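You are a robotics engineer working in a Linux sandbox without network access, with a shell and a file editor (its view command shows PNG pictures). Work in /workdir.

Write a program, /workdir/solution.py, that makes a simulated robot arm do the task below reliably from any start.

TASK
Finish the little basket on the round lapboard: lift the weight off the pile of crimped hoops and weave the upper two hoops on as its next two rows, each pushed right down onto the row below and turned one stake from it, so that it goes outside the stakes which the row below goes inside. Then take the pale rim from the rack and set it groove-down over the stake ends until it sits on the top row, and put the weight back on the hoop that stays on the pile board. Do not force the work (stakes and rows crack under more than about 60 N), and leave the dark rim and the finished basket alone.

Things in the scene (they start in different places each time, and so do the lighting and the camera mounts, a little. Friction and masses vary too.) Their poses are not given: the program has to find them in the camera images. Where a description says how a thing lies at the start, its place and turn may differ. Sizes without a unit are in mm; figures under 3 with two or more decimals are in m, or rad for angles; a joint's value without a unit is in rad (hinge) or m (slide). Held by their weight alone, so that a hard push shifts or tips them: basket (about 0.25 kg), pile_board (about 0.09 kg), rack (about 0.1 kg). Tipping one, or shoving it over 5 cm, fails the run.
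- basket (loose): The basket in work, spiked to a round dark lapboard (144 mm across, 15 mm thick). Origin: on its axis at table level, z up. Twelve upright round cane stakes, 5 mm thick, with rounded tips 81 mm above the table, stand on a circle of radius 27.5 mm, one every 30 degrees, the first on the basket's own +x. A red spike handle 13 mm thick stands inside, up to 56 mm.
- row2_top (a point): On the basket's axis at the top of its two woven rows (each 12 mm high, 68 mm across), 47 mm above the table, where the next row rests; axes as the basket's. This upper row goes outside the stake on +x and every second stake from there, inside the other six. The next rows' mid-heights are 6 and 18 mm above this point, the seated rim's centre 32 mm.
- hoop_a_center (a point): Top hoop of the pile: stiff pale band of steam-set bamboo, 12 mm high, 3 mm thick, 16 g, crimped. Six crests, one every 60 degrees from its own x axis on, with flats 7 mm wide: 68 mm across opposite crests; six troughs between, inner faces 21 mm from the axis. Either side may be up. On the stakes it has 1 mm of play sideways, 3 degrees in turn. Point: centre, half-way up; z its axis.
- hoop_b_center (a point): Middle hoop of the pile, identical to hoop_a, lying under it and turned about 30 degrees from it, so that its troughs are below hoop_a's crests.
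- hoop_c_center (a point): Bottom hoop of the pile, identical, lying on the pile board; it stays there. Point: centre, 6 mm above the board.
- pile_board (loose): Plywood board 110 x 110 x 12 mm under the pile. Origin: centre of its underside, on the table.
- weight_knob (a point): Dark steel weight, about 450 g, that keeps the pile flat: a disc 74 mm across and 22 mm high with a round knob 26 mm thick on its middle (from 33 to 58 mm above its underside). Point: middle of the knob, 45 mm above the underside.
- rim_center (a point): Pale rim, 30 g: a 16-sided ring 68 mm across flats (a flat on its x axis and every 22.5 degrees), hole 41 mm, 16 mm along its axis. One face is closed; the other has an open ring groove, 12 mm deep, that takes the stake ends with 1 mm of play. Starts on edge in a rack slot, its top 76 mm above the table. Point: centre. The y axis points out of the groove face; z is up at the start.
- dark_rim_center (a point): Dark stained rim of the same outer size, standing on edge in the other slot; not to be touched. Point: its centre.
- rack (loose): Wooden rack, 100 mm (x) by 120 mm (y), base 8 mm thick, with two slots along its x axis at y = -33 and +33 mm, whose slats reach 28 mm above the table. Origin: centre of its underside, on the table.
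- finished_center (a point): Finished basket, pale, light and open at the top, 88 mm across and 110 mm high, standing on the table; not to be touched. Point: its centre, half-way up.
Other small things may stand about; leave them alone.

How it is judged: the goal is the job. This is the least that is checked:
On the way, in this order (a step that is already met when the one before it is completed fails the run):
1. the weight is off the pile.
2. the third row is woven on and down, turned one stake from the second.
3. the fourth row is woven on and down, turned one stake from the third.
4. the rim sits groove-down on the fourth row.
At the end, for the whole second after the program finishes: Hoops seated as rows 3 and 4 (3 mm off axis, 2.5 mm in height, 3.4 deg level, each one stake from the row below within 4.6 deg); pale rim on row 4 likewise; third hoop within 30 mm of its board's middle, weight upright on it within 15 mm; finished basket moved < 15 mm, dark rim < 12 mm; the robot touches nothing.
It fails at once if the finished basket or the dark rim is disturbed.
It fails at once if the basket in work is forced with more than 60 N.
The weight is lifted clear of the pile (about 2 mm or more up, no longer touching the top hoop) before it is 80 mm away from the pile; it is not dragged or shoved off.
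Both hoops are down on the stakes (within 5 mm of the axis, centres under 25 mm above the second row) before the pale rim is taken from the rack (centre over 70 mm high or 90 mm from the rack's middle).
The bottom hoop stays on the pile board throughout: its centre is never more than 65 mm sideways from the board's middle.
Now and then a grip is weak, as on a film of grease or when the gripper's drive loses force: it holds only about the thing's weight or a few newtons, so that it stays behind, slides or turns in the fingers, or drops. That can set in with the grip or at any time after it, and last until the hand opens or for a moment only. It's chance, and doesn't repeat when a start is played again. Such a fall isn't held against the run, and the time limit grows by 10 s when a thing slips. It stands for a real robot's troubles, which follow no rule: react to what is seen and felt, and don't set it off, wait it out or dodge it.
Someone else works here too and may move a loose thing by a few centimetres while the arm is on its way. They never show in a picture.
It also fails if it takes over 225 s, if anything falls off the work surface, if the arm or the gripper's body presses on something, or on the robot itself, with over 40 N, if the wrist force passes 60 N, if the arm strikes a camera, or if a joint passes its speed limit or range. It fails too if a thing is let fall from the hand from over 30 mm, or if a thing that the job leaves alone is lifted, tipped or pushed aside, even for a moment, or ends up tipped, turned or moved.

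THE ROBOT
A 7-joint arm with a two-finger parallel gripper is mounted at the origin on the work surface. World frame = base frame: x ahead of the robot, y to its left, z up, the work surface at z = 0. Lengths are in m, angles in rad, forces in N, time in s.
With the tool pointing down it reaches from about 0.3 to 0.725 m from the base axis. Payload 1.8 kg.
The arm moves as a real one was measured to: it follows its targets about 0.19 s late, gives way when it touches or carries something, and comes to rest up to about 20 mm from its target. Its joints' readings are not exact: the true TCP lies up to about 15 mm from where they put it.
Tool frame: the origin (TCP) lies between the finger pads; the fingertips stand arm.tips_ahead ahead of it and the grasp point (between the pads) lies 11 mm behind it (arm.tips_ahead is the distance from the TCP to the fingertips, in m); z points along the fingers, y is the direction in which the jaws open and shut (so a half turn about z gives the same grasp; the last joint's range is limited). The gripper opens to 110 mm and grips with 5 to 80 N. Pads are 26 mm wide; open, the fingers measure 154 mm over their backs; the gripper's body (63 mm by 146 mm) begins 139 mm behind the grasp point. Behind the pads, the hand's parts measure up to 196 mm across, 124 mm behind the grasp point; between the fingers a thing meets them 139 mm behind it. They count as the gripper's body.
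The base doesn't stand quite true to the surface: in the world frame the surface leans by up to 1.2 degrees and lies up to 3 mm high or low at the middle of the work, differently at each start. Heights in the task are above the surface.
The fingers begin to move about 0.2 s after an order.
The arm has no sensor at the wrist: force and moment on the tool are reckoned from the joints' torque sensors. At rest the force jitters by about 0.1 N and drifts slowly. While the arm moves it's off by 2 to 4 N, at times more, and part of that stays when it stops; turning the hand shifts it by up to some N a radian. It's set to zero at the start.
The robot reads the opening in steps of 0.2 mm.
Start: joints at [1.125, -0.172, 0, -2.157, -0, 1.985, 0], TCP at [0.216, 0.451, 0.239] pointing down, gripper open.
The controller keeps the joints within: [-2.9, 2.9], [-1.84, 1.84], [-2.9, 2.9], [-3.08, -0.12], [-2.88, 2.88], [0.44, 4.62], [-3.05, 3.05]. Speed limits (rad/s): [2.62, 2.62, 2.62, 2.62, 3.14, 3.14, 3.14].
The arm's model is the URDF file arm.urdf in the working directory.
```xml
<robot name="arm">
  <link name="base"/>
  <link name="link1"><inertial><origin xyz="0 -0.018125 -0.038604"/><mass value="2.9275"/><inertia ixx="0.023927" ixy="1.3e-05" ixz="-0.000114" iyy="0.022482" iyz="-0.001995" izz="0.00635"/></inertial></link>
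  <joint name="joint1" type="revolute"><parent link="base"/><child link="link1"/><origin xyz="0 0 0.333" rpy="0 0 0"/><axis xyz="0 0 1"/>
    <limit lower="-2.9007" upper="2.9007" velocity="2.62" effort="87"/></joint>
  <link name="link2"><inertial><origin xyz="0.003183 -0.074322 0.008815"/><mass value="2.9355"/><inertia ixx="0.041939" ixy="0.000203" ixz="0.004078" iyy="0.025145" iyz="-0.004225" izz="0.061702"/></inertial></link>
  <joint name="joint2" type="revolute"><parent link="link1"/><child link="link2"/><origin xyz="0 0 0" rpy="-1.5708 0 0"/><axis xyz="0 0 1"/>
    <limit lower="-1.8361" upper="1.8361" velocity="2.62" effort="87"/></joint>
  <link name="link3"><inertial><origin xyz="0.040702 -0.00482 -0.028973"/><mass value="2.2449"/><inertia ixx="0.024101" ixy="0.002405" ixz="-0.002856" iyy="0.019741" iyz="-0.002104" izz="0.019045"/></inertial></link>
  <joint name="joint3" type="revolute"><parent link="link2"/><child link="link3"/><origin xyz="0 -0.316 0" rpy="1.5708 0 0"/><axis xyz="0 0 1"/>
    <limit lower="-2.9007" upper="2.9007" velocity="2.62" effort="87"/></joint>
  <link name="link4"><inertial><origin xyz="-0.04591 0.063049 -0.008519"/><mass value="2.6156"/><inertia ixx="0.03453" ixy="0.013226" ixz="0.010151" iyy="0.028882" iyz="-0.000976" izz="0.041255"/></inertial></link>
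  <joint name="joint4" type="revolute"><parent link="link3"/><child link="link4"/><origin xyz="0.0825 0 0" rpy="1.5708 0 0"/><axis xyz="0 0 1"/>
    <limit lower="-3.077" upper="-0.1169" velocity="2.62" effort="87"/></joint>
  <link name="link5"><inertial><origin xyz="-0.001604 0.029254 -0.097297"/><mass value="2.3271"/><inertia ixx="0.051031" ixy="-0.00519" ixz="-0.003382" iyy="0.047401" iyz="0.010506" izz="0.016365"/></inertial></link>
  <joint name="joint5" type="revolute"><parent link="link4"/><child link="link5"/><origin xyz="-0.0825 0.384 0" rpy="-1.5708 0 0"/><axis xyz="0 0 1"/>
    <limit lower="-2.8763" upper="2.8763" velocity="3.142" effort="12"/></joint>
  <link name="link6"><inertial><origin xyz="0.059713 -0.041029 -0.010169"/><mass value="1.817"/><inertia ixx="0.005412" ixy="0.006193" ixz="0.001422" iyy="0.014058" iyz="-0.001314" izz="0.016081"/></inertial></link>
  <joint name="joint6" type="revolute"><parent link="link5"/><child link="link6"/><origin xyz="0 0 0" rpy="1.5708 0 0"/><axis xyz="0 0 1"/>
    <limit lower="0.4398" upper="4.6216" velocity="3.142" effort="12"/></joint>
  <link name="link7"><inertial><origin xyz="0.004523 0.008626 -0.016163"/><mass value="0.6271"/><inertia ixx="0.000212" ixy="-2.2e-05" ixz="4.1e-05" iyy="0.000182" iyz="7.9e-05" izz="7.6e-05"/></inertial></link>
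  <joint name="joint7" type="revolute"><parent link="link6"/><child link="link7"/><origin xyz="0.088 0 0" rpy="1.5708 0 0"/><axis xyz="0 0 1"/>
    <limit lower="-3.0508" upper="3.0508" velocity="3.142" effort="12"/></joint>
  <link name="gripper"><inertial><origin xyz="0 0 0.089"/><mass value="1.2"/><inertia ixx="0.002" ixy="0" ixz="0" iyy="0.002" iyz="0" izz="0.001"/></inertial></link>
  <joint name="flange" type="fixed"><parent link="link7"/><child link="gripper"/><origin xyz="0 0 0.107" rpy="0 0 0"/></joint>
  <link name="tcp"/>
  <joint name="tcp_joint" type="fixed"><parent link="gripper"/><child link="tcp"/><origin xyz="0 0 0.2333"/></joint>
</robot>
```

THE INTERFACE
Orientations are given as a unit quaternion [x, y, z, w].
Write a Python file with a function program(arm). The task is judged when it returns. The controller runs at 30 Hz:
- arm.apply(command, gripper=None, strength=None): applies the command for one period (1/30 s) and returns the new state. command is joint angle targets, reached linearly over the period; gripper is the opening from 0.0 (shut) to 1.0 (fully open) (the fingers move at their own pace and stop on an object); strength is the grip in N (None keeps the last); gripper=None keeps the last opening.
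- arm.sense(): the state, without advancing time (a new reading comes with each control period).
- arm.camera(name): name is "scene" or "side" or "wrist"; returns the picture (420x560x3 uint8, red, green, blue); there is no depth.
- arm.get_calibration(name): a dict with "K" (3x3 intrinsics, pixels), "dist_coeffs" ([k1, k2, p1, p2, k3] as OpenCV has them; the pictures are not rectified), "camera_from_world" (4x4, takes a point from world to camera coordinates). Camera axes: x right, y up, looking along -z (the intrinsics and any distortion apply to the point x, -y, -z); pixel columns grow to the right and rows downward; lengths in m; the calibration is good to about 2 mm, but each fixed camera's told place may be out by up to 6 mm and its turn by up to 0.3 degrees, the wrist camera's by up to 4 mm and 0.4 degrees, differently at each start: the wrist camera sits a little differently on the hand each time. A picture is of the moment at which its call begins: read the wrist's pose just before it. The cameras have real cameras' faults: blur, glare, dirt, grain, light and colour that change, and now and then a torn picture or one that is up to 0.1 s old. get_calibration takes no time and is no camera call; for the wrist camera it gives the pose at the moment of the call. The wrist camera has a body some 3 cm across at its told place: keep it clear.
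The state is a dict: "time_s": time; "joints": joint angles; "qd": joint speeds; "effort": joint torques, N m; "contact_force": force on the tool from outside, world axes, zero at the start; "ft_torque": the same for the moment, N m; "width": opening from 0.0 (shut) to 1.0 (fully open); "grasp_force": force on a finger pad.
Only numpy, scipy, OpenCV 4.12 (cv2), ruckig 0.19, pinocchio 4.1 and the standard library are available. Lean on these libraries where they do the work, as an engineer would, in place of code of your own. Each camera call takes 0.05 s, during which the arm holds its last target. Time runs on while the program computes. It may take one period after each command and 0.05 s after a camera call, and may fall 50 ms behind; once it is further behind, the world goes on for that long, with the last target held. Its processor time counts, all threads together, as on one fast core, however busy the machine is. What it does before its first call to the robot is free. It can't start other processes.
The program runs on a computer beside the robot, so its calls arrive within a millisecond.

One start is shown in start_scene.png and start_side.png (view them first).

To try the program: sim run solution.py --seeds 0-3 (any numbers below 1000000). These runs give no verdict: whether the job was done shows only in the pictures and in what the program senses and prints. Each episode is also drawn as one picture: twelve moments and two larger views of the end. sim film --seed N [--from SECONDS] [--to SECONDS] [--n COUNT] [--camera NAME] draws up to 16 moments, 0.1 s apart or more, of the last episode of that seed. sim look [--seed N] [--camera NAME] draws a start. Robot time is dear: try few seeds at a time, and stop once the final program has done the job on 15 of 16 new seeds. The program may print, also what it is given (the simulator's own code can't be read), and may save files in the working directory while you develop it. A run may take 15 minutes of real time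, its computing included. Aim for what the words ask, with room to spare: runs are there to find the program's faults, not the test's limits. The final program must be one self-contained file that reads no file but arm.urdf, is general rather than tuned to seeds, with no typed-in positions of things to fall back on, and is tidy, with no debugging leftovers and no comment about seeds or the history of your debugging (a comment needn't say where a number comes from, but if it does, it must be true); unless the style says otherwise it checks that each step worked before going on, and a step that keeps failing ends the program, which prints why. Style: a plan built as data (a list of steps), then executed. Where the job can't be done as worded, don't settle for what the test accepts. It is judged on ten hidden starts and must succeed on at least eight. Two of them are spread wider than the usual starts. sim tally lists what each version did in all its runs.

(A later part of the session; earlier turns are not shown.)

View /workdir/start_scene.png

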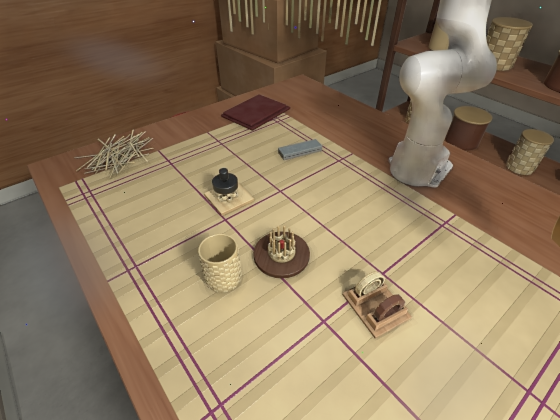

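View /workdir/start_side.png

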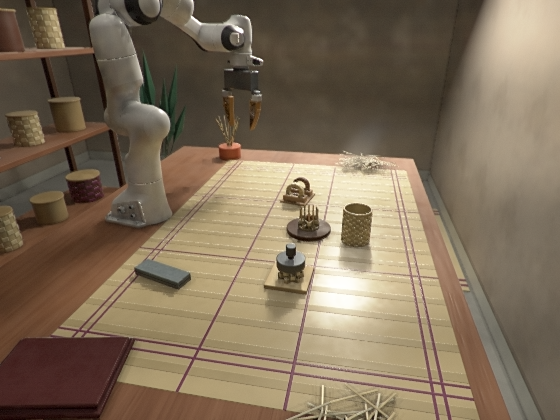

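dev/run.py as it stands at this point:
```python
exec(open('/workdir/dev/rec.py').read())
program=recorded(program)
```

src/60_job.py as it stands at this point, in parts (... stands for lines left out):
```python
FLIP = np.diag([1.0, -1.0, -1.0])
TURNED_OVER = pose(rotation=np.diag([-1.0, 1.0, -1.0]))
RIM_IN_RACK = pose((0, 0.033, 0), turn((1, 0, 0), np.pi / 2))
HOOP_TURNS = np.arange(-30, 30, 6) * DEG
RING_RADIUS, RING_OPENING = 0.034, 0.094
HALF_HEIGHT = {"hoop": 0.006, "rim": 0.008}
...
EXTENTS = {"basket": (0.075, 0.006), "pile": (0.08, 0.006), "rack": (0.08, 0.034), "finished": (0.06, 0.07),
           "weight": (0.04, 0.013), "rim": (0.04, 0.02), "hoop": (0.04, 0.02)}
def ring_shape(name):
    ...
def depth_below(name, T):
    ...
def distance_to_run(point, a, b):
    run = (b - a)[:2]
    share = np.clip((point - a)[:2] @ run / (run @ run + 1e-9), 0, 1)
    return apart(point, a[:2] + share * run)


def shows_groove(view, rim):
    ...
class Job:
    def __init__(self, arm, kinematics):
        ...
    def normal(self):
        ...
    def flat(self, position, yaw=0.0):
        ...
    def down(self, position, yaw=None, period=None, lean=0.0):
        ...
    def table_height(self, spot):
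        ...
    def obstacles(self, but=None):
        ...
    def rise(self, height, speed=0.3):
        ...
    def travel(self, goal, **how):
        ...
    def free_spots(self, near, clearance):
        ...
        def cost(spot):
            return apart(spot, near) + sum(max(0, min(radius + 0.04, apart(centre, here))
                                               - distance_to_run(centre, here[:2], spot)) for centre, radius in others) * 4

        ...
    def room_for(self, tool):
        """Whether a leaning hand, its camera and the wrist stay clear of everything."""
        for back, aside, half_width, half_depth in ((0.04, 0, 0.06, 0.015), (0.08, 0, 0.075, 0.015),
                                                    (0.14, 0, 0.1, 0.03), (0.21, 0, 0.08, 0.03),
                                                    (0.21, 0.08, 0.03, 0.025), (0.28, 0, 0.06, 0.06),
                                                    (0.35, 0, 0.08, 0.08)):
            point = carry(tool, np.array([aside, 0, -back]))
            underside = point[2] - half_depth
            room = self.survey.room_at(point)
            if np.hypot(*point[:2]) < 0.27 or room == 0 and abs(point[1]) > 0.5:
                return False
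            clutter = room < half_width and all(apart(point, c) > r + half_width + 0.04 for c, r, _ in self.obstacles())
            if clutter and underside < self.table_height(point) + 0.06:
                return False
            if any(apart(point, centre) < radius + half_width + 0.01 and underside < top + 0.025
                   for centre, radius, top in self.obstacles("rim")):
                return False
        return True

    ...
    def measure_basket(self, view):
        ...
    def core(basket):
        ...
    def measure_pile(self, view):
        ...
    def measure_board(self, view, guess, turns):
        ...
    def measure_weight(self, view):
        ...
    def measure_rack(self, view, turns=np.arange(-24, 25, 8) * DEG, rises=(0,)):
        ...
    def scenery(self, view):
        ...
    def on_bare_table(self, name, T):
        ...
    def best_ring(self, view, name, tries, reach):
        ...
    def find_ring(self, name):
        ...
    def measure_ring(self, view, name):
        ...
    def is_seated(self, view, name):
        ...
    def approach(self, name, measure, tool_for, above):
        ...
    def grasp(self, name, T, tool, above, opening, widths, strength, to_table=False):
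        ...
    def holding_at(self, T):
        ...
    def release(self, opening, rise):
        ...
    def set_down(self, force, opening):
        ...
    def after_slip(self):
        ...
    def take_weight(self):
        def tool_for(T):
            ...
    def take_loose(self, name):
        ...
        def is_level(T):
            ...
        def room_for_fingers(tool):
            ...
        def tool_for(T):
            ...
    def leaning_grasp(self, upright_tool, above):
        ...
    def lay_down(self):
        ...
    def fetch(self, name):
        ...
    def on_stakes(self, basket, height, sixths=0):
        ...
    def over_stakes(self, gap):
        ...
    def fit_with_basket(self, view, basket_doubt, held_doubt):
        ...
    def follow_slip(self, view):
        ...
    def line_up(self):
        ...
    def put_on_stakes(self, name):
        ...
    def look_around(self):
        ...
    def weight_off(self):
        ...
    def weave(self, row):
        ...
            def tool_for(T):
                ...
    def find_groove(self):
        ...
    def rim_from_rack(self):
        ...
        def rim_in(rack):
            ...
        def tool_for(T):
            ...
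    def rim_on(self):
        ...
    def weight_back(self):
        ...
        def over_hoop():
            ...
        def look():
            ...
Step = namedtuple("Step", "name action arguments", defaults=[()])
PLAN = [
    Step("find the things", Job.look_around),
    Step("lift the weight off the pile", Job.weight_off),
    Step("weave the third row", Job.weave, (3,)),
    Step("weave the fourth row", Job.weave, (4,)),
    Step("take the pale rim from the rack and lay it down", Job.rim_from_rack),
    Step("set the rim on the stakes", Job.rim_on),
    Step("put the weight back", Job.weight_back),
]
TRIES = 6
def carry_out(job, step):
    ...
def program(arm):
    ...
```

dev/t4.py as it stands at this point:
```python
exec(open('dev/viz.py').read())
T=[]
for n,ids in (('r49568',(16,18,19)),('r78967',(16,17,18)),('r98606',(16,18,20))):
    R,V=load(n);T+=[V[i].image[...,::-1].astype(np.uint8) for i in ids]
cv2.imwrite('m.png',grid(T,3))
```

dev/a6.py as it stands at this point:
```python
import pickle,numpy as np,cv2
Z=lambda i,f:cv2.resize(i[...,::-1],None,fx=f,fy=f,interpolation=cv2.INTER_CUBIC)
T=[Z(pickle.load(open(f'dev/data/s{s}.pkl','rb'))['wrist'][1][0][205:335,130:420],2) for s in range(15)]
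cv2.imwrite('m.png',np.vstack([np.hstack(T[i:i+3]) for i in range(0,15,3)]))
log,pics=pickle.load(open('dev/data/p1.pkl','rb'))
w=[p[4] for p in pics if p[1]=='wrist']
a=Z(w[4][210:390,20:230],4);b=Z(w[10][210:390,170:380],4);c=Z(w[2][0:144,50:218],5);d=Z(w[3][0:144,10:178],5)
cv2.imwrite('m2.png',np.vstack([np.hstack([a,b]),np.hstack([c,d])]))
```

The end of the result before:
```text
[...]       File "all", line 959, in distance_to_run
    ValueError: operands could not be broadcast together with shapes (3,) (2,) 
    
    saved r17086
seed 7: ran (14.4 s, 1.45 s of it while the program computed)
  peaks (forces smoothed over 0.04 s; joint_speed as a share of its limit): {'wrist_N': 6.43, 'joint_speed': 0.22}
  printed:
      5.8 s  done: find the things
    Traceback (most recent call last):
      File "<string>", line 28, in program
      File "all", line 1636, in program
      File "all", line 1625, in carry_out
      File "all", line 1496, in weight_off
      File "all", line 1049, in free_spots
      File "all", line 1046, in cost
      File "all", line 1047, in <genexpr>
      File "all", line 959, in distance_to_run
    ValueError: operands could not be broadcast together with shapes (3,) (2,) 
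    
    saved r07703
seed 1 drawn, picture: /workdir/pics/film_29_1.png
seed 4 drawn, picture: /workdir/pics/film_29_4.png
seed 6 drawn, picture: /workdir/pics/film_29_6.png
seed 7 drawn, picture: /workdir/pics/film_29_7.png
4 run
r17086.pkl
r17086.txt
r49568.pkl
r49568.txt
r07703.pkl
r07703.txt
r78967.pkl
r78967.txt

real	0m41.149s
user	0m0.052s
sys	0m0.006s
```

```bash
cd /workdir; python - <<'E'
p='/workdir/src/60_job.py';s=open(p).read()
s=s.replace('''    run = (b - a)[:2]
    share = np.clip((point - a)[:2] @ run''','''    run = b[:2] - a[:2]
    share = np.clip((point[:2] - a[:2]) @ run''').replace('distance_to_run(centre, here[:2], spot)','distance_to_run(centre, here, spot)')
open(p,'w').write(s)
E
cat > dev/t9.py <<'E'
exec(open('dev/viz.py').read())
import io;LOG=io.StringIO()
kin=Kinematics();tiles=[]
class A:
    tips_ahead=.008
    def sense(s):return dict(d['s'])
    def get_calibration(s,n):return d[n][0]
def move(r,*g,speed=.3,within=0):
    js=r.plan_path(g,speed)
    if js is None: raise StepFailed('reach')
    r.wanted=js[-1];r.state['joints']=js[-1];r.Q.append(js[-1])
Robot.move=move;Job.set_down=lambda s,*a:None
for s in range(int(sys.argv[1]),int(sys.argv[2])):
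    d=pickle.load(open(f'dev/data/s{s}.pkl','rb'));j=Job(A(),kin);r=j.robot;r.Q=[]
    j.survey=S=Survey([mkview(np.mean(d[c][1],0).astype(np.uint8),d[c][0],.7) for c in ('scene','side')])
    j.at=dict(zip(("weight","basket","rack","finished"),S.find_all()));j.at['pile']=shifted(j.at['weight'],-.051*UP)
    im=S.flatten(S.views[0],.01).astype(np.uint8)[...,::-1].copy();im[S.bare==0]//=2;px=lambda p:(int((p[0]-.16)/.004),int((p[1]+.56)/.004))
    for c,rad,_ in j.obstacles():cv2.circle(im,px(c),int(rad/.004),(255,255,255))
    try:
        j.travel(j.down(j.at['weight'][:3,3]));j.held='weight';j.grip=np.linalg.inv(r.tool)@j.at['weight'];j.weight_off();j.held=None;cv2.circle(im,px(j.at['weight'][:3,3]),9,(255,0,0),2)
        j.piled=1;j.at['pile']=shifted(j.at['pile'],-.024*UP);out=[]
        for gs in (1,-1):
            T=j.at['rack']@RIM_IN_RACK;T=T@TURNED_OVER if T[1,2]*gs>0 else T;yaw=np.arctan2(T[1,2],T[0,2])
            if abs(wrap(yaw-np.arctan2(T[1,3],T[0,3]),2*np.pi))>158*DEG:yaw+=np.pi
            j.held=None;j.travel(j.down(T[:3,3],yaw));j.held='rim';j.at['rim']=T;j.grip=np.linalg.inv(r.tool)@T;j.rise(.035);t=time.time();j.lay_down()
            L=kin.tool(r.Q[-2]);out+=[r.Q[-2],round(time.time()-t,1),round(L[2,0],1)];cv2.line(im,px(L[:3,3]),px(L[:3,3]-.34*L[:3,2]),(0,0,255) if gs>0 else (0,160,0),2);cv2.circle(im,px(L[:3,3]),9,(0,0,255) if gs>0 else (0,160,0),1)
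        print(s,*out)
    except StepFailed as e:print(s,'FAIL',e)
    tiles.append(cv2.resize(im[::-1],None,fx=1.2,fy=1.2))
cv2.imwrite('m.png',grid(tiles,8))
E
python dev/t9.py 0 16
```

View /workdir/m.png

```text
0 [ 0.93  0.5   0.14 -2.12 -1.42  2.02  2.55] 0.1 0.9 [ 1.14  0.5  -0.09 -2.12 -1.34  2.1   2.53] 0.1 0.9
1 [ 0.27  0.25 -0.64 -2.61  1.36  1.9  -2.81] 0.1 0.9 [ 0.28  0.25 -0.65 -2.61  1.37  1.9  -2.81] 0.1 0.9
2 [ 1.    0.37  0.43 -2.38 -1.44  1.92  2.69] 0.1 0.9 [ 1.15  0.35  0.28 -2.38 -1.41  1.97  2.68] 0.1 0.9
3 [ 0.56  0.28  0.6  -2.56 -1.39  1.9   2.78] 0.1 0.9 [ 0.61  0.27  0.55 -2.56 -1.38  1.91  2.78] 0.1 0.9
4 [ 0.71  0.34  0.7  -2.5  -1.44  1.85  2.76] 0.1 0.9 [ 0.79  0.32  0.61 -2.5  -1.42  1.88  2.76] 0.1 0.9
5 [-1.18  0.45 -0.05 -2.21  1.38  2.05 -2.58] 0.0 0.9 [-1.26  0.45  0.04 -2.21  1.36  2.08 -2.58] 0.0 0.9
6 [-0.98  0.41  0.08 -2.27  1.35  2.09 -2.61] 0.1 0.9 [-0.97  0.41  0.07 -2.27  1.35  2.08 -2.61] 0.1 0.9
7 [ 0.57  0.29  0.89 -2.64 -1.39  1.83  2.83] 0.1 0.9 [ 0.64  0.27  0.82 -2.64 -1.37  1.85  2.83] 0.1 0.9
8 [-1.16  0.52  0.09 -2.09  1.34  2.1  -2.52] 0.1 0.9 [-1.22  0.52  0.17 -2.09  1.31  2.13 -2.51] 0.1 0.9
9 [-0.1   0.22  0.55 -2.63 -1.34  1.93  2.81] 0.1 0.9 [-0.34  0.27  0.79 -2.63 -1.38  1.86  2.82] 0.1 0.9
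10 [ 0.98  0.4   0.38 -2.32 -1.45  1.93  2.66] 0.0 0.9 [ 1.15  0.38  0.21 -2.33 -1.41  1.99  2.65] 0.1 0.9
11 [-0.79  0.53 -0.31 -2.07  0.97  1.66 -2.73] 0.1 0.9 [-0.86  0.52 -0.24 -2.07  0.94  1.69 -2.72] 0.1 0.9
12 [ 0.97  0.39  0.32 -2.33 -1.43  1.96  2.66] 0.0 0.9 [ 1.1   0.38  0.18 -2.33 -1.4   2.    2.65] 0.0 0.9
13 [ 0.69  0.3   0.78 -2.58 -1.41  1.84  2.8 ] 0.1 0.9 [ 0.67  0.24 -0.42 -2.59  1.35  1.95 -2.78] 0.1 0.9
14 [-1.08  0.41 -0.18 -2.27  1.41  2.   -2.62] 0.1 0.9 [-1.19  0.41 -0.06 -2.27  1.38  2.04 -2.62] 0.0 0.9
15 [-0.61  0.75 -0.36 -1.69  0.71  1.37 -2.86] 0.1 0.9 [-0.72  0.72 -0.23 -1.7   0.65  1.41 -2.82] 0.0 0.9
```

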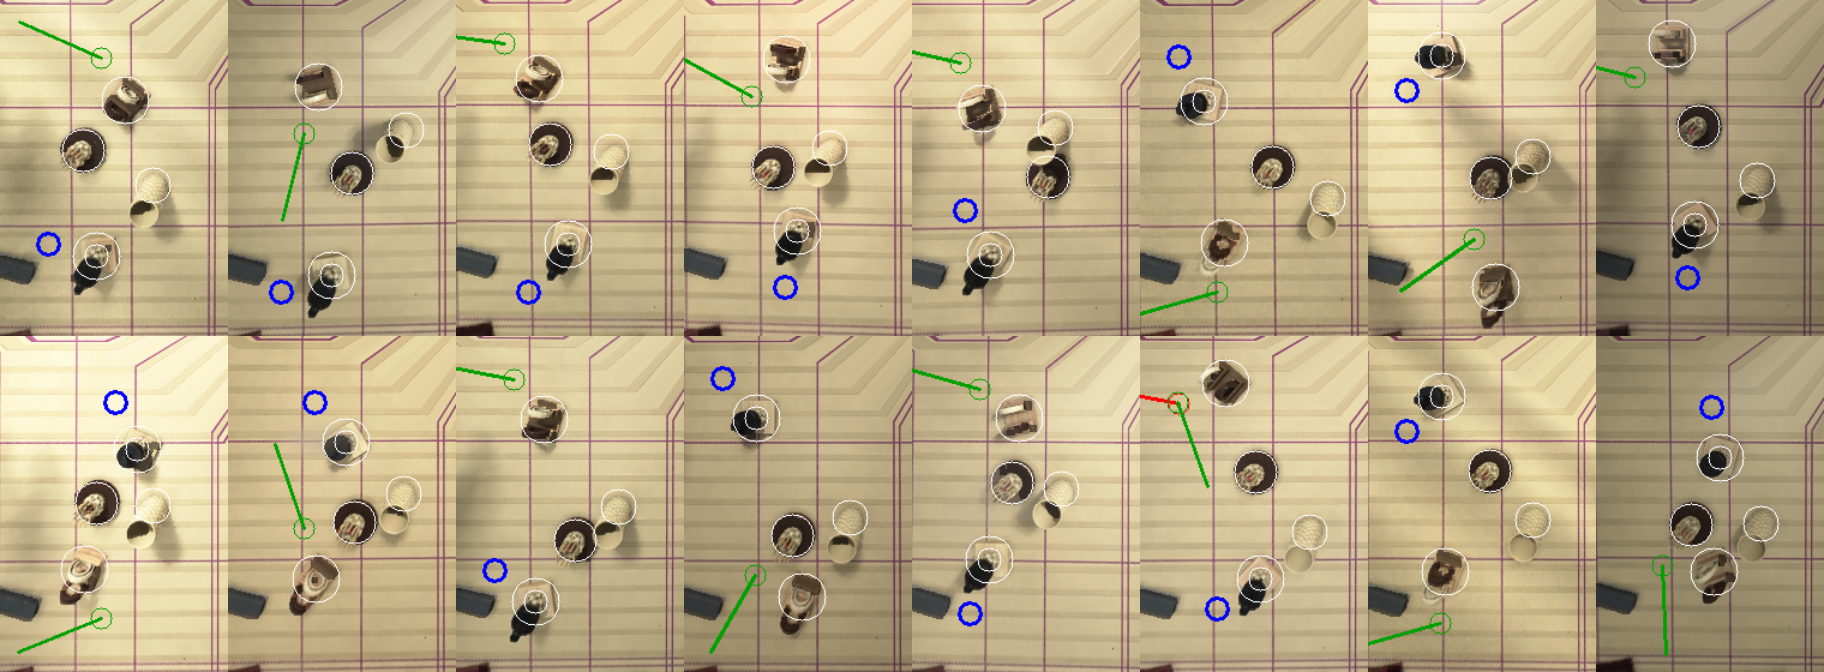

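```bash
cd /workdir; python - <<'E'
p='/workdir/src/60_job.py';s=open(p).read()
s=s.replace("if np.hypot(*point[:2]) < 0.27 or room == 0 and abs(point[1]) > 0.5:","if np.hypot(*point[:2]) < 0.27 or point[0] < 0.1 or abs(point[1]) > 0.54:")
open(p,'w').write(s)
E
python dev/t9.py 0 16 | grep -c FAIL; time sim run dev/run.py --seeds 1,4,6,7 ; for f in r49568 r78967 r17086 r07703; do echo $f; grep -v -e 'locate.*hoop\|start\|locate.*weight' dev/data/$f.txt | cut -c1-210; done
```

```text
1
seed 1: ran (115.03 s, 10.65 s of it while the program computed)
  peaks (forces smoothed over 0.04 s; joint_speed as a share of its limit): {'wrist_N': 10.88, 'joint_speed': 0.54}
  printed:
      6.4 s  done: find the things
     19.1 s  done: lift the weight off the pile
     36.8 s  done: weave the third row
     55.0 s  done: weave the fourth row
     79.2 s  done: take the pale rim from the rack and lay it down
     98.2 s  done: set the rim on the stakes
    113.5 s  done: put the weight back
    saved r49568
seed 4: ran (114.87 s, 10.42 s of it while the program computed)
  peaks (forces smoothed over 0.04 s; joint_speed as a share of its limit): {'wrist_N': 11.09, 'joint_speed': 0.5}
  printed:
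      6.5 s  done: find the things
     19.4 s  done: lift the weight off the pile
     38.7 s  done: weave the third row
     56.4 s  done: weave the fourth row
     78.7 s  done: take the pale rim from the rack and lay it down
     97.9 s  done: set the rim on the stakes
    113.3 s  done: put the weight back
    saved r78967
seed 6: ran (113.39 s, 10.54 s of it while the program computed)
  peaks (forces smoothed over 0.04 s; joint_speed as a share of its limit): {'wrist_N': 9.56, 'joint_speed': 0.53}
  printed:
      6.4 s  done: find the things
     19.6 s  done: lift the weight off the pile
     36.9 s  done: weave the third row
     56.0 s  done: weave the fourth row
     78.9 s  done: take the pale rim from the rack and lay it down
     97.1 s  done: set the rim on the stakes
    111.9 s  done: put the weight back
    saved r17086
seed 7: ran (125.42 s, 9.74 s of it while the program computed)
  peaks (forces smoothed over 0.04 s; joint_speed as a share of its limit): {'wrist_N': 11.53, 'joint_speed': 0.54}
  printed:
      5.8 s  done: find the things
     18.5 s  done: lift the weight off the pile
     35.5 s  done: weave the third row
     53.8 s  done: weave the fourth row
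     66.1 s  take the pale rim from the rack and lay it down: it slipped out of the fingers
     89.6 s  done: take the pale rim from the rack and lay it down
    108.3 s  done: set the rim on the stakes
    123.9 s  done: put the weight back
    saved r07703
seed 1 drawn, picture: /workdir/pics/film_33_1.png
seed 4 drawn, picture: /workdir/pics/film_33_4.png
seed 6 drawn, picture: /workdir/pics/film_33_6.png
seed 7 drawn, picture: /workdir/pics/film_33_7.png
4 run
r49568
   mount [1.99 2.87 0.69]
   basket 3 2 0.66 [578.95 -26.71  86.45   1.33   1.02 -20.21] odds 0.022
   basket 4 2 0.79 [577.19 -27.34  84.6    0.53   1.1  -20.31] odds 0.106
   grasp weight 22.4 12.8 [  0.19  -0.14  -3.68  -0.05   0.04 -18.07]
   grasp hoop 64.7 23.7 [ -0.02  -0.08   0.24  -0.08   0.02 -30.03]
   basket 8 2 0.73 [578.94 -25.72  85.47   0.86   1.04 -20.17] odds 0.077
   slip? 7 0.27 0.27
   both 8 [578.96 -25.68  85.96   0.88   1.2  -20.06] [  0.57  -0.27   0.17   1.24   1.16 -29.49] rel [-68.65  -2.16  24.02   1.09  -1.36  29.23] 0.25
   both 9 [578.31 -26.36  85.47   0.99   1.09 -20.24] [  0.02  -0.16  -0.08   1.41   0.6  -29.89] rel [-0.11  0.99 14.1  -0.02  0.6  30.57] 0.23
   end [  1.     0.68 -29.51  -0.28  -0.12  30.06] high -1.5 34.3
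   seated 10 [0.21 0.38 0.38]
   grasp hoop 64.7 42.8 [ -0.2    0.03   0.42  -0.13  -0.02 -30.01]
   basket 12 3 0.73 [580.68 -27.12  86.37   1.75   1.19 -20.48] odds 0.135
   slip? 7 0.22 0.18
   both 12 [580.74 -27.    87.36   1.87   1.31 -20.45] [  0.86  -0.35  -0.34   0.96   1.26 -30.06] rel [-61.29 -34.09  22.63   0.98  -1.05  60.26] 0.22
   both 13 [580.49 -27.42  86.29   1.64   1.27 -20.28] [  0.5   -0.16  -0.35   0.81   0.78 -30.4 ] rel [ 0.01  0.02 14.42 -0.2   0.45 60.18] 0.14
   end [  0.11   0.2  -17.03  -0.11  -0.06  59.99] high -1.0 52.6
   seated 14 [0.24 0.46 0.29]
   locate 15 ('rack_shape', ()) [(0.46, 0.42, [468.8, 271.3, 46.7, 0.5, 1.1, -165.5])]
   locate 16 ('rack_shape', ()) [(0.55, 0.37, [464.0, 266.7, 44.6, 0.5, 1.1, -165.5])]
   groove 16 0.01 0.01 [-5 -2  0  1  1  1  1  0  0  0  1  3  7 10 12 13 15]
   locate 17 ('rack_shape', ()) [(0.53, 0.52, [468.9, 272.5, 45.8, 0.5, 1.1, -165.5])]
   grasp rim 65.2 66.3 [  0.04  -0.12   0.32  57.3    0.07 -89.93]
   lay [416.   112.     4.55] 75 60
     ring 18 0.65 0.23 [424.55 107.62  13.3    0.53   1.1   -0.01] [423.94 107.38  13.3    0.53   1.1   -0.01]
     ring 19 0.55 0.28 [423.71 109.31  13.29   0.53   1.1   -0.01] [422.76 109.15  13.29   0.53   1.1   -0.01]
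   groove 19 -0.02 -0.02 [-34 -21 -11  -6  -2   0   0   0   0   0   1   0  -2  -5 -10 -17 -24]
   short -0.9
   grasp rim 65.4 86.1 [-0.79  0.43  0.83  0.11 -0.02  7.32]
   basket 20 4 0.73 [581.71 -27.38  87.09   2.72   1.26 -20.45] odds 0.119
   slip? 14 0.42 0.24
   both 20 [581.74 -27.37  88.44   2.57   1.34 -20.55] [ 0.38 -0.41  2.61 -1.62  1.7   7.32] rel [-55.02 -41.    21.18  -1.07  -2.78  30.22] 0.25
   both 21 [581.97 -28.24  87.38   2.24   1.29 -20.16] [ 0.46 -0.28  1.11 -1.79  1.41  7.34] rel [-0.32  0.83 17.32 -0.    0.28 29.61] 0.23
   end [-0.05  0.2  -3.65 -0.04 -0.02 30.02] high -1.7 95.8
   seated 22 [0.14 0.52 0.24]
   grasp weight 22.4 104.9 [  0.38   0.13  -3.92  -0.09   0.   -25.59]
   locate 24 ('board_shape', ()) [(0.35, 0.23, [497.6, -366.8, 17.9, 0.4, 1.2, 97.6])]
   locate 25 ('board_shape', ()) [(0.35, 0.28, [497.9, -368.0, 17.9, 0.4, 1.2, 97.3])]
   locate 26 ('board_shape', ()) [(0.36, 0.36, [496.5, -368.2, 17.9, 0.4, 1.2, 97.3])]
   final [ 1.62 -1.97 -1.7 ] [-1.17 -1.42  0.  ] [ 3.83 -1.71]
r78967
   mount [-0.67  0.09 -2.02]
   basket 3 2 0.66 [625.72 -33.42  85.31  -0.33   1.65 -28.36] odds 0.079
   basket 4 2 0.76 [625.24 -34.2   89.02  -0.81   1.82 -28.63] odds 0.104
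   grasp weight 22.4 12.9 [ -0.13   0.1   -3.7   -0.03   0.04 -16.72]
   grasp hoop 64.7 23.9 [  0.07  -0.13  -0.09   0.    -0.03 -30.01]
   basket 8 2 0.75 [627.36 -31.96  88.54   0.2    1.42 -28.52] odds 0.124
   slip? 1 0.24 0.21
   both 8 [627.35 -31.99  88.66  -0.     1.43 -28.51] [ -0.34  -0.28   0.25   3.88   0.12 -29.71] rel [-69.63  -2.8   24.39   3.06  -0.15  29.55] 0.22
   both 9 [626.15 -32.46  87.76  -0.17   1.52 -28.43] [  0.83  -0.33  -0.2    2.7    0.23 -29.5 ] rel [ 1.81  1.37 14.3  -0.98 -0.12 29.77] 0.22
   both 10 [625.91 -32.45  87.49  -0.25   1.61 -28.59] [  0.68  -0.43   0.01   2.05  -0.06 -29.61] rel [ 0.36 -0.05 12.97 -0.62  0.29 30.24] 0.24
   end [  1.03   0.6  -27.62  -0.13  -0.19  30.22] high 0.4 36.3
   seated 11 [0.19 0.46 0.46]
   grasp hoop 62.5 44.5 [  0.01   0.15   0.18   0.05  -0.03 -30.05]
   basket 13 3 0.72 [626.89 -32.87  88.37   0.42   1.78 -28.66] odds 0.131
   slip? 0 0.19 0.19
   both 13 [626.85 -32.85  88.33   0.22   1.82 -28.61] [ -0.24  -0.44   1.14   2.56   1.05 -30.25] rel [-60.57 -33.69  23.01   2.47  -0.07  60.24] 0.25
   both 14 [626.12 -33.49  87.41   0.15   1.78 -28.73] [ -0.09  -0.33   0.41   2.17   0.98 -30.23] rel [ 0.77  1.01 14.45 -0.34 -0.06 60.11] 0.19
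   end [  0.79   0.8  -15.94  -0.02  -0.2   60.13] high 0.1 54.0
   seated 15 [0.22 0.41 0.27]
   locate 16 ('rack_shape', ()) [(0.36, 0.64, [408.9, 199.4, 49.2, -0.9, 1.8, 17.4]), (0.28, 0.83, [418.2, 175.9, 46.8, -0.8, 1.8, -163.9])]
   locate 17 ('rack_shape', ()) [(0.2, 0.46, [406.5, 195.2, 47.7, -0.9, 1.8, 17.8])]
   groove 17 0.28 -0.14 [34 28 20 12  5  1  0  0  0  0  0  2  7 15 24 33 44]
   locate 18 ('rack_shape', ()) [(0.42, 0.66, [410.7, 202.0, 49.4, -0.9, 1.8, 17.4])]
   grasp rim 64.3 68.0 [  0.47  -0.16   0.31  57.3   -0.02 -90.02]
   lay [400.   368.     7.37] -17 60
     ring 19 0.59 0.24 [404.87 367.1   16.55  -0.81   1.82  -0.01] [405.1  365.88  16.55  -0.81   1.82  -0.01]
     ring 20 0.45 0.3 [404.76 366.79  16.55  -0.81   1.82  -0.01] [403.45 366.12  16.55  -0.81   1.82  -0.01]
   groove 20 -0.05 0.02 [-27 -15  -7  -2   2   2   2   1   0  -1  -1  -3  -5  -9 -13 -19 -27]
   short -1.0
   grasp rim 64.4 85.3 [-0.58  0.31  1.15  0.07 -0.1  21.15]
   basket 21 4 0.73 [626.66 -33.24  88.36   0.74   2.16 -28.59] odds 0.158
   slip? 7 0.34 0.33
   both 21 [626.7  -33.2   88.52   0.62   2.23 -28.54] [-0.16  0.11  2.26  0.31  2.4  21.1 ] rel [-43.63 -53.27  23.59   2.06  -1.93  29.84] 0.3
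   both 22 [625.84 -33.98  87.71   0.42   2.09 -28.59] [-0.26 -0.08  1.54 -0.95  2.07 21.19] rel [ 0.23  1.17 16.18 -0.92 -0.55 30.05] 0.32
   end [ 1.54  0.67 -0.25 -0.23 -0.23 29.89] high 1.8 95.5
   seated 23 [0.09 0.44 0.12]
   grasp weight 19.8 104.8 [  0.13  -0.42  -3.39   0.     0.03 -11.74]
   locate 26 ('board_shape', ()) [(0.41, 0.34, [429.3, -291.0, 20.0, -0.7, 1.9, 60.5])]
   locate 27 ('board_shape', ()) [(0.41, 0.37, [429.7, -292.0, 20.0, -0.7, 1.9, 60.6])]
   locate 28 ('board_shape', ()) [(0.41, 0.43, [427.0, -291.4, 20.0, -0.7, 1.9, 60.5])]
   final [ 5.43 -3.96 -1.1 ] [-2.23 -0.42  0.  ] [5.71 3.07]
r17086
   mount [-0.32 -1.7   6.6 ]
   basket 3 2 0.61 [574.69 -40.02  84.    -0.22   1.19  15.93] odds 0.07
   basket 4 2 0.66 [573.81 -40.42  85.51  -0.89   1.15  16.2 ] odds 0.187
   grasp weight 22.4 13.2 [ 0.2   0.24 -3.82 -0.07 -0.08 20.94]
   grasp hoop 64.7 24.1 [ 0.06  0.12  0.21  0.01 -0.   30.02]
   basket 8 2 0.67 [574.3  -39.33  84.2    0.18   1.38  15.91] odds 0.102
   slip? 0 0.32 0.32
   both 8 [574.35 -39.38  84.6    0.01   1.22  15.95] [-0.7  -0.95  1.7   3.14  1.85 30.89] rel [-70.16   0.11  23.39   2.38  -1.66 -30.64] 0.27
   both 9 [573.89 -39.77  83.76  -0.23   1.12  16.15] [-0.93 -1.05  1.71  2.4   1.76 30.82] rel [  0.42   0.39  13.7   -0.49   0.12 -30.11] 0.26
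   end [  1.01   0.05 -28.96  -0.26  -0.07 -30.01] high -1.0 34.4
   seated 10 [0.26 0.54 0.56]
   grasp hoop 64.7 43.2 [  0.    -0.15   0.37   0.05  -0.03 -29.99]
   basket 12 3 0.65 [576.05 -38.54  84.85   0.07   0.99  15.8 ] odds 0.163
   slip? 0 0.31 0.31
   both 12 [575.91 -38.59  85.29  -0.27   0.97  15.85] [ -2.02  -0.88   3.49   3.29   0.65 -30.03] rel [-62.85  35.06  19.87   2.67  -2.07   0.3 ] 0.27
   both 13 [575.51 -39.13  85.35  -0.28   1.01  16.05] [ -1.75  -0.89   2.6    2.37   1.73 -29.78] rel [ 1.05  0.35 13.84 -1.38 -0.5  -0.4 ] 0.19
   end [ -0.25  -0.2  -17.98  -0.03  -0.02  -0.04] high -2.0 53.6
   seated 14 [0.24 0.57 0.34]
   locate 15 ('rack_shape', ()) [(0.46, 0.56, [577.9, -411.5, 46.5, -1.0, 1.1, 9.3])]
   locate 16 ('rack_shape', ()) [(0.55, 0.62, [583.9, -408.9, 49.4, -1.0, 1.1, 9.3])]
   groove 16 0.42 0.2 [22 31 39 42 40 33 22  8 -2 -7 -1 15 30 41 47 49 46]
   locate 17 ('rack_shape', ()) [(0.43, 0.53, [581.3, -409.6, 49.0, -1.0, 1.1, 9.3])]
   grasp rim 65.2 67.2 [  0.01  -0.1    0.03  57.3   -0.08 -90.08]
   lay [ 512.   -256.      6.14] 33 60
     ring 18 0.64 0.27 [ 511.49 -261.47   15.05   -0.89    1.15    0.01] [ 511.27 -261.12   15.05   -0.89    1.15    0.01]
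     ring 19 0.58 0.36 [ 512.63 -259.5    15.03   -0.89    1.15    0.01] [ 512.58 -259.38   15.03   -0.89    1.15    0.01]
   groove 19 -0.03 0.01 [-23 -13  -6  -1   1   1   1   0   0   0  -1  -1  -3  -6  -9 -15 -19]
   short -0.6
   grasp rim 65.6 85.5 [ -0.43  -0.14   0.64   0.05   0.06 -13.43]
   basket 20 4 0.67 [577.13 -39.78  85.02   0.41   0.6   15.68] odds 0.153
   slip? 0 0.4 0.4
   both 20 [577.03 -39.84  85.58   0.03   0.49  15.73] [ -1.08  -0.96   3.24   1.52  -1.12 -13.44] rel [-51.59  48.92  23.09   1.86   0.34 -29.64] 0.35
   both 21 [576.2  -40.07  85.3   -0.1    0.68  15.87] [ -1.72  -0.84   4.48   1.09  -0.72 -13.44] rel [  0.52   0.15  14.19  -0.5   -0.19 -30.19] 0.37
   end [ -0.1   -0.19  -2.52   0.06   0.08 -30.02] high -0.5 94.7
   seated 22 [0.12 0.53 0.2 ]
   grasp weight 22.4 103.4 [-0.19 -0.21 -3.3   0.01  0.01 21.55]
   locate 24 ('board_shape', ()) [(0.45, 0.34, [414.5, 371.0, 20.0, -0.7, 1.2, 109.0])]
   locate 25 ('board_shape', ()) [(0.38, 0.57, [416.7, 370.9, 20.0, -0.7, 1.2, 109.1])]
   locate 26 ('board_shape', ()) [(0.38, 0.57, [417.0, 369.9, 20.0, -0.7, 1.2, 109.0])]
   final [-0.73 -0.63 -0.5 ] [ 2.49 -1.01  0.  ] [4.11 5.68]
r07703
   mount [0.6  1.03 1.51]
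   basket 3 2 0.61 [517.03 132.31  86.92  -1.38   0.51  23.19] odds 0.068
   basket 4 2 0.75 [515.65 131.03  89.56  -2.28   0.32  22.51] odds 0.191
   grasp weight 22.4 12.3 [  0.06  -0.24  -3.74  -0.04   0.05 -11.06]
   grasp hoop 64.7 23.0 [ -0.27  -0.5    0.32   0.01   0.04 -30.15]
   basket 8 2 0.73 [516.19 132.61  88.72  -1.2    0.76  23.2 ] odds 0.111
   slip? 0 0.34 0.34
   both 8 [516.17 132.53  88.74  -1.3    0.6   23.19] [ -0.03  -0.37  -0.68   2.21   0.52 -30.04] rel [-69.71   0.18  26.1    1.3   -0.43  29.17] 0.29
   both 9 [516.04 132.03  88.28  -1.38   0.65  23.04] [ -0.26  -0.37  -0.07   1.95   0.44 -29.99] rel [ 0.44  0.41 13.09 -0.23  0.01 30.12] 0.26
   end [  0.96  -0.08 -26.39  -0.16   0.05  30.05] high 1.6 33.0
   seated 10 [0.28 0.43 0.41]
   grasp hoop 64.7 41.6 [  0.22   0.02   0.11  -0.05   0.12 -30.02]
   basket 12 3 0.74 [517.74 133.14  89.55  -1.2    0.33  23.05] odds 0.151
   slip? 0 0.41 0.41
   both 12 [517.76 133.08  89.32  -1.32   0.29  23.1 ] [ -0.57  -0.26   2.88   3.97   0.01 -30.22] rel [-61.73  34.44  21.     3.71  -1.61   0.15] 0.32
   both 13 [517.06 132.68  88.76  -1.37   0.37  23.23] [ -0.11  -0.2    1.22   3.09  -0.44 -29.93] rel [ 1.44 -0.05 15.18 -0.52  0.73 -0.44] 0.23
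   end [  0.65  -0.35 -19.48  -0.14   0.09   0.14] high -3.5 51.4
   seated 14 [0.24 0.56 0.3 ]
   locate 15 ('rack_shape', ()) [(0.43, 0.69, [435.0, 408.6, 53.8, -2.3, 0.3, 0.4])]
   locate 16 ('rack_shape', ()) [(0.19, 0.49, [432.8, 406.9, 54.5, -2.3, 0.3, 0.2])]
   groove 16 0.24 -0.13 [31 24 17 10  4  1  0  0  0  0  0  0  2  8 16 25 34]
   locate 17 ('rack_shape', ()) [(0.36, 0.69, [436.2, 409.0, 57.8, -2.3, 0.3, 0.2])]
   grasp rim 64.3 64.8 [ -0.03  -0.17  -0.01  57.3   -0.09 -90.09]
   lay [288.   336.    13.18] 109 60
 66.1 s  take the pale rim from the rack and lay it down: it slipped out of the fingers
   locate 18 ('rack_shape', (False,)) [(0.43, 0.75, [436.8, 408.2, 60.3, -2.3, 0.3, 0.4])]
   slot 0.5 0.95
   locate 19 ('rack_shape', ()) [(0.38, 0.71, [436.6, 408.9, 58.6, -2.3, 0.3, 0.1])]
   grasp rim 64.3 76.0 [ -0.41  -0.38  -0.07  57.3   -0.03 -90.03]
   lay [288.   336.    13.71] 109 60
     ring 20 0.74 0.18 [296.85 340.12  23.25  -2.28   0.32  -0.03] [296.52 339.12  23.25  -2.28   0.32  -0.03]
     ring 21 0.47 0.25 [297.88 340.79  23.28  -2.28   0.32  -0.04] [295.65 340.28  23.28  -2.28   0.32  -0.04]
   groove 21 -0.02 0.01 [-19 -10  -4  -1   1   1   1   0   0   0   0  -1  -2  -4  -8 -14 -20]
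   short -6.2
   grasp rim 64.4 96.8 [-1.43  0.51  1.14  0.18 -0.06 24.77]
   basket 22 4 0.73 [517.8  132.88  89.86  -0.74   0.89  23.15] odds 0.152
   slip? 0 0.52 0.52
   both 22 [517.8  132.85  89.86  -0.92   0.84  23.16] [-2.53 -0.08  1.04  0.4   2.98 24.75] rel [-70.08   6.3   24.58  -0.48  -3.29 -29.93] 0.35
   both 23 [517.49 132.39  89.23  -0.94   0.89  23.05] [-2.67 -0.13  0.7  -0.55  2.58 24.81] rel [  0.46   0.33  15.75  -0.91   0.42 -29.88] 0.31
   end [  1.06  -0.07   0.68  -0.25  -0.02 -30.06] high 2.7 106.0
   seated 24 [0.15 0.6  0.18]
   grasp weight 19.8 115.0 [  0.26   0.27  -3.88  -0.07  -0.02 -19.18]
   locate 26 ('board_shape', ()) [(0.41, 0.26, [501.0, -201.8, 15.3, -2.3, -0.1, 123.5])]
   locate 27 ('board_shape', ()) [(0.51, 0.44, [500.8, -204.0, 15.3, -2.3, -0.1, 123.4])]
   locate 28 ('board_shape', ()) [(0.54, 0.47, [498.9, -203.4, 15.3, -2.3, -0.1, 123.3])]
   final [ 8.34 -1.61  1.34] [-2.1  -1.67  0.  ] [-0.98 -0.2 ]

real	4m54.586s
user	0m0.028s
sys	0m0.017s
```

View /workdir/pics/film_33_7.png

```bash
cd /workdir; python dev/t9.py 0 16 | grep FAIL; cat > dev/t4.py <<'E'
exec(open('dev/viz.py').read())
T=[]
for n,ids in (('r07703',(10,14,24,28)),('r78967',(11,15,23,28)),('r17086',(10,14,22,26))):
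    R,V=load(n);T+=[crop(V[i],3,(140,290,200,355)) for i in ids]
cv2.imwrite('m.png',grid(T,4))
E
python dev/t4.py
```

View /workdir/m.png

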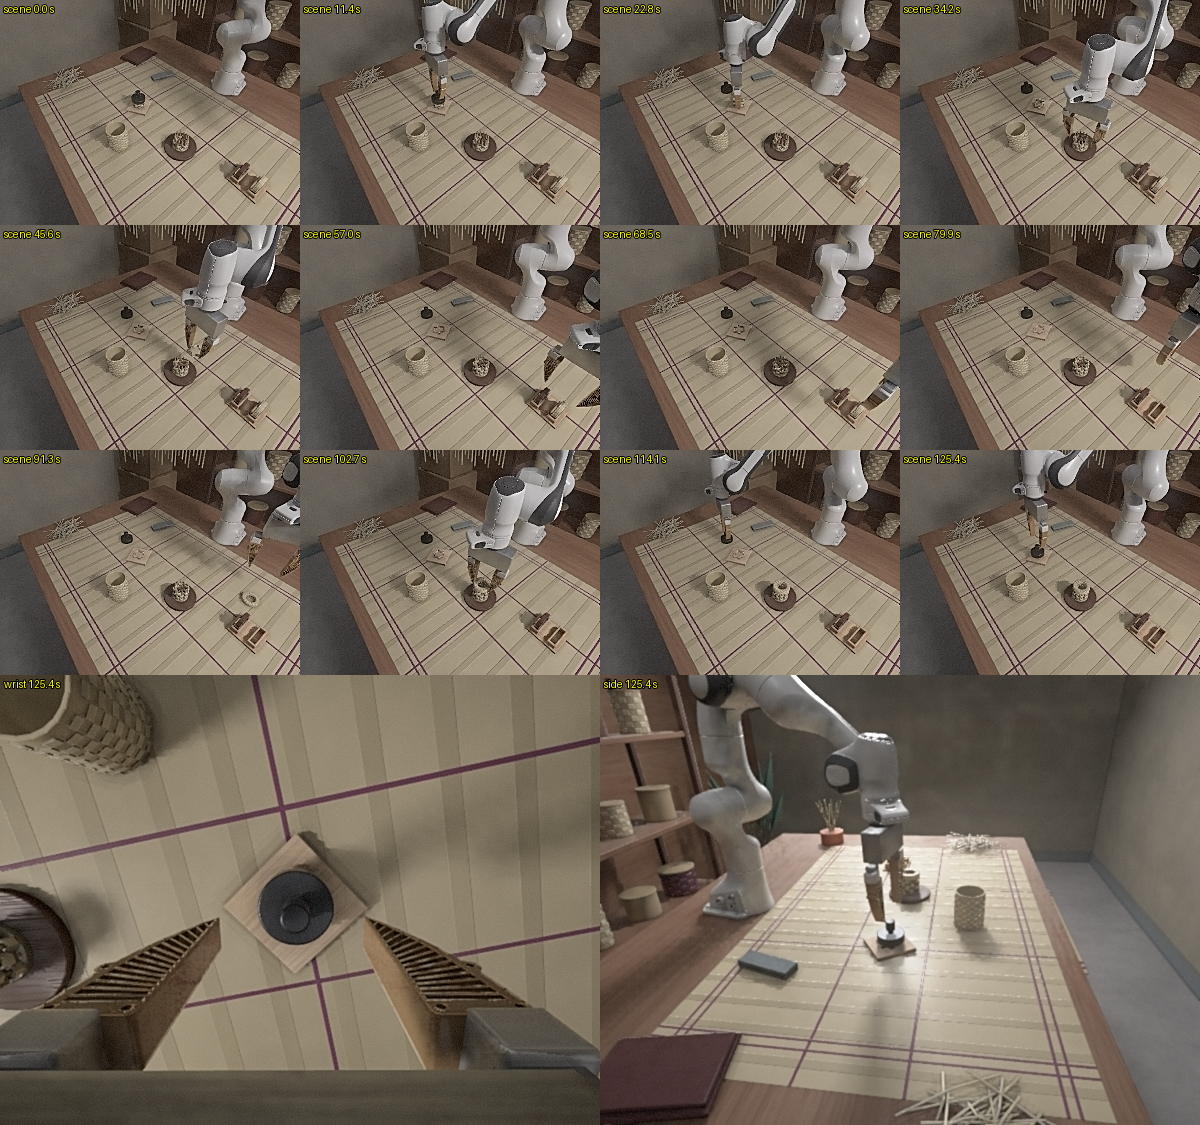

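```text
10 FAIL reach
```

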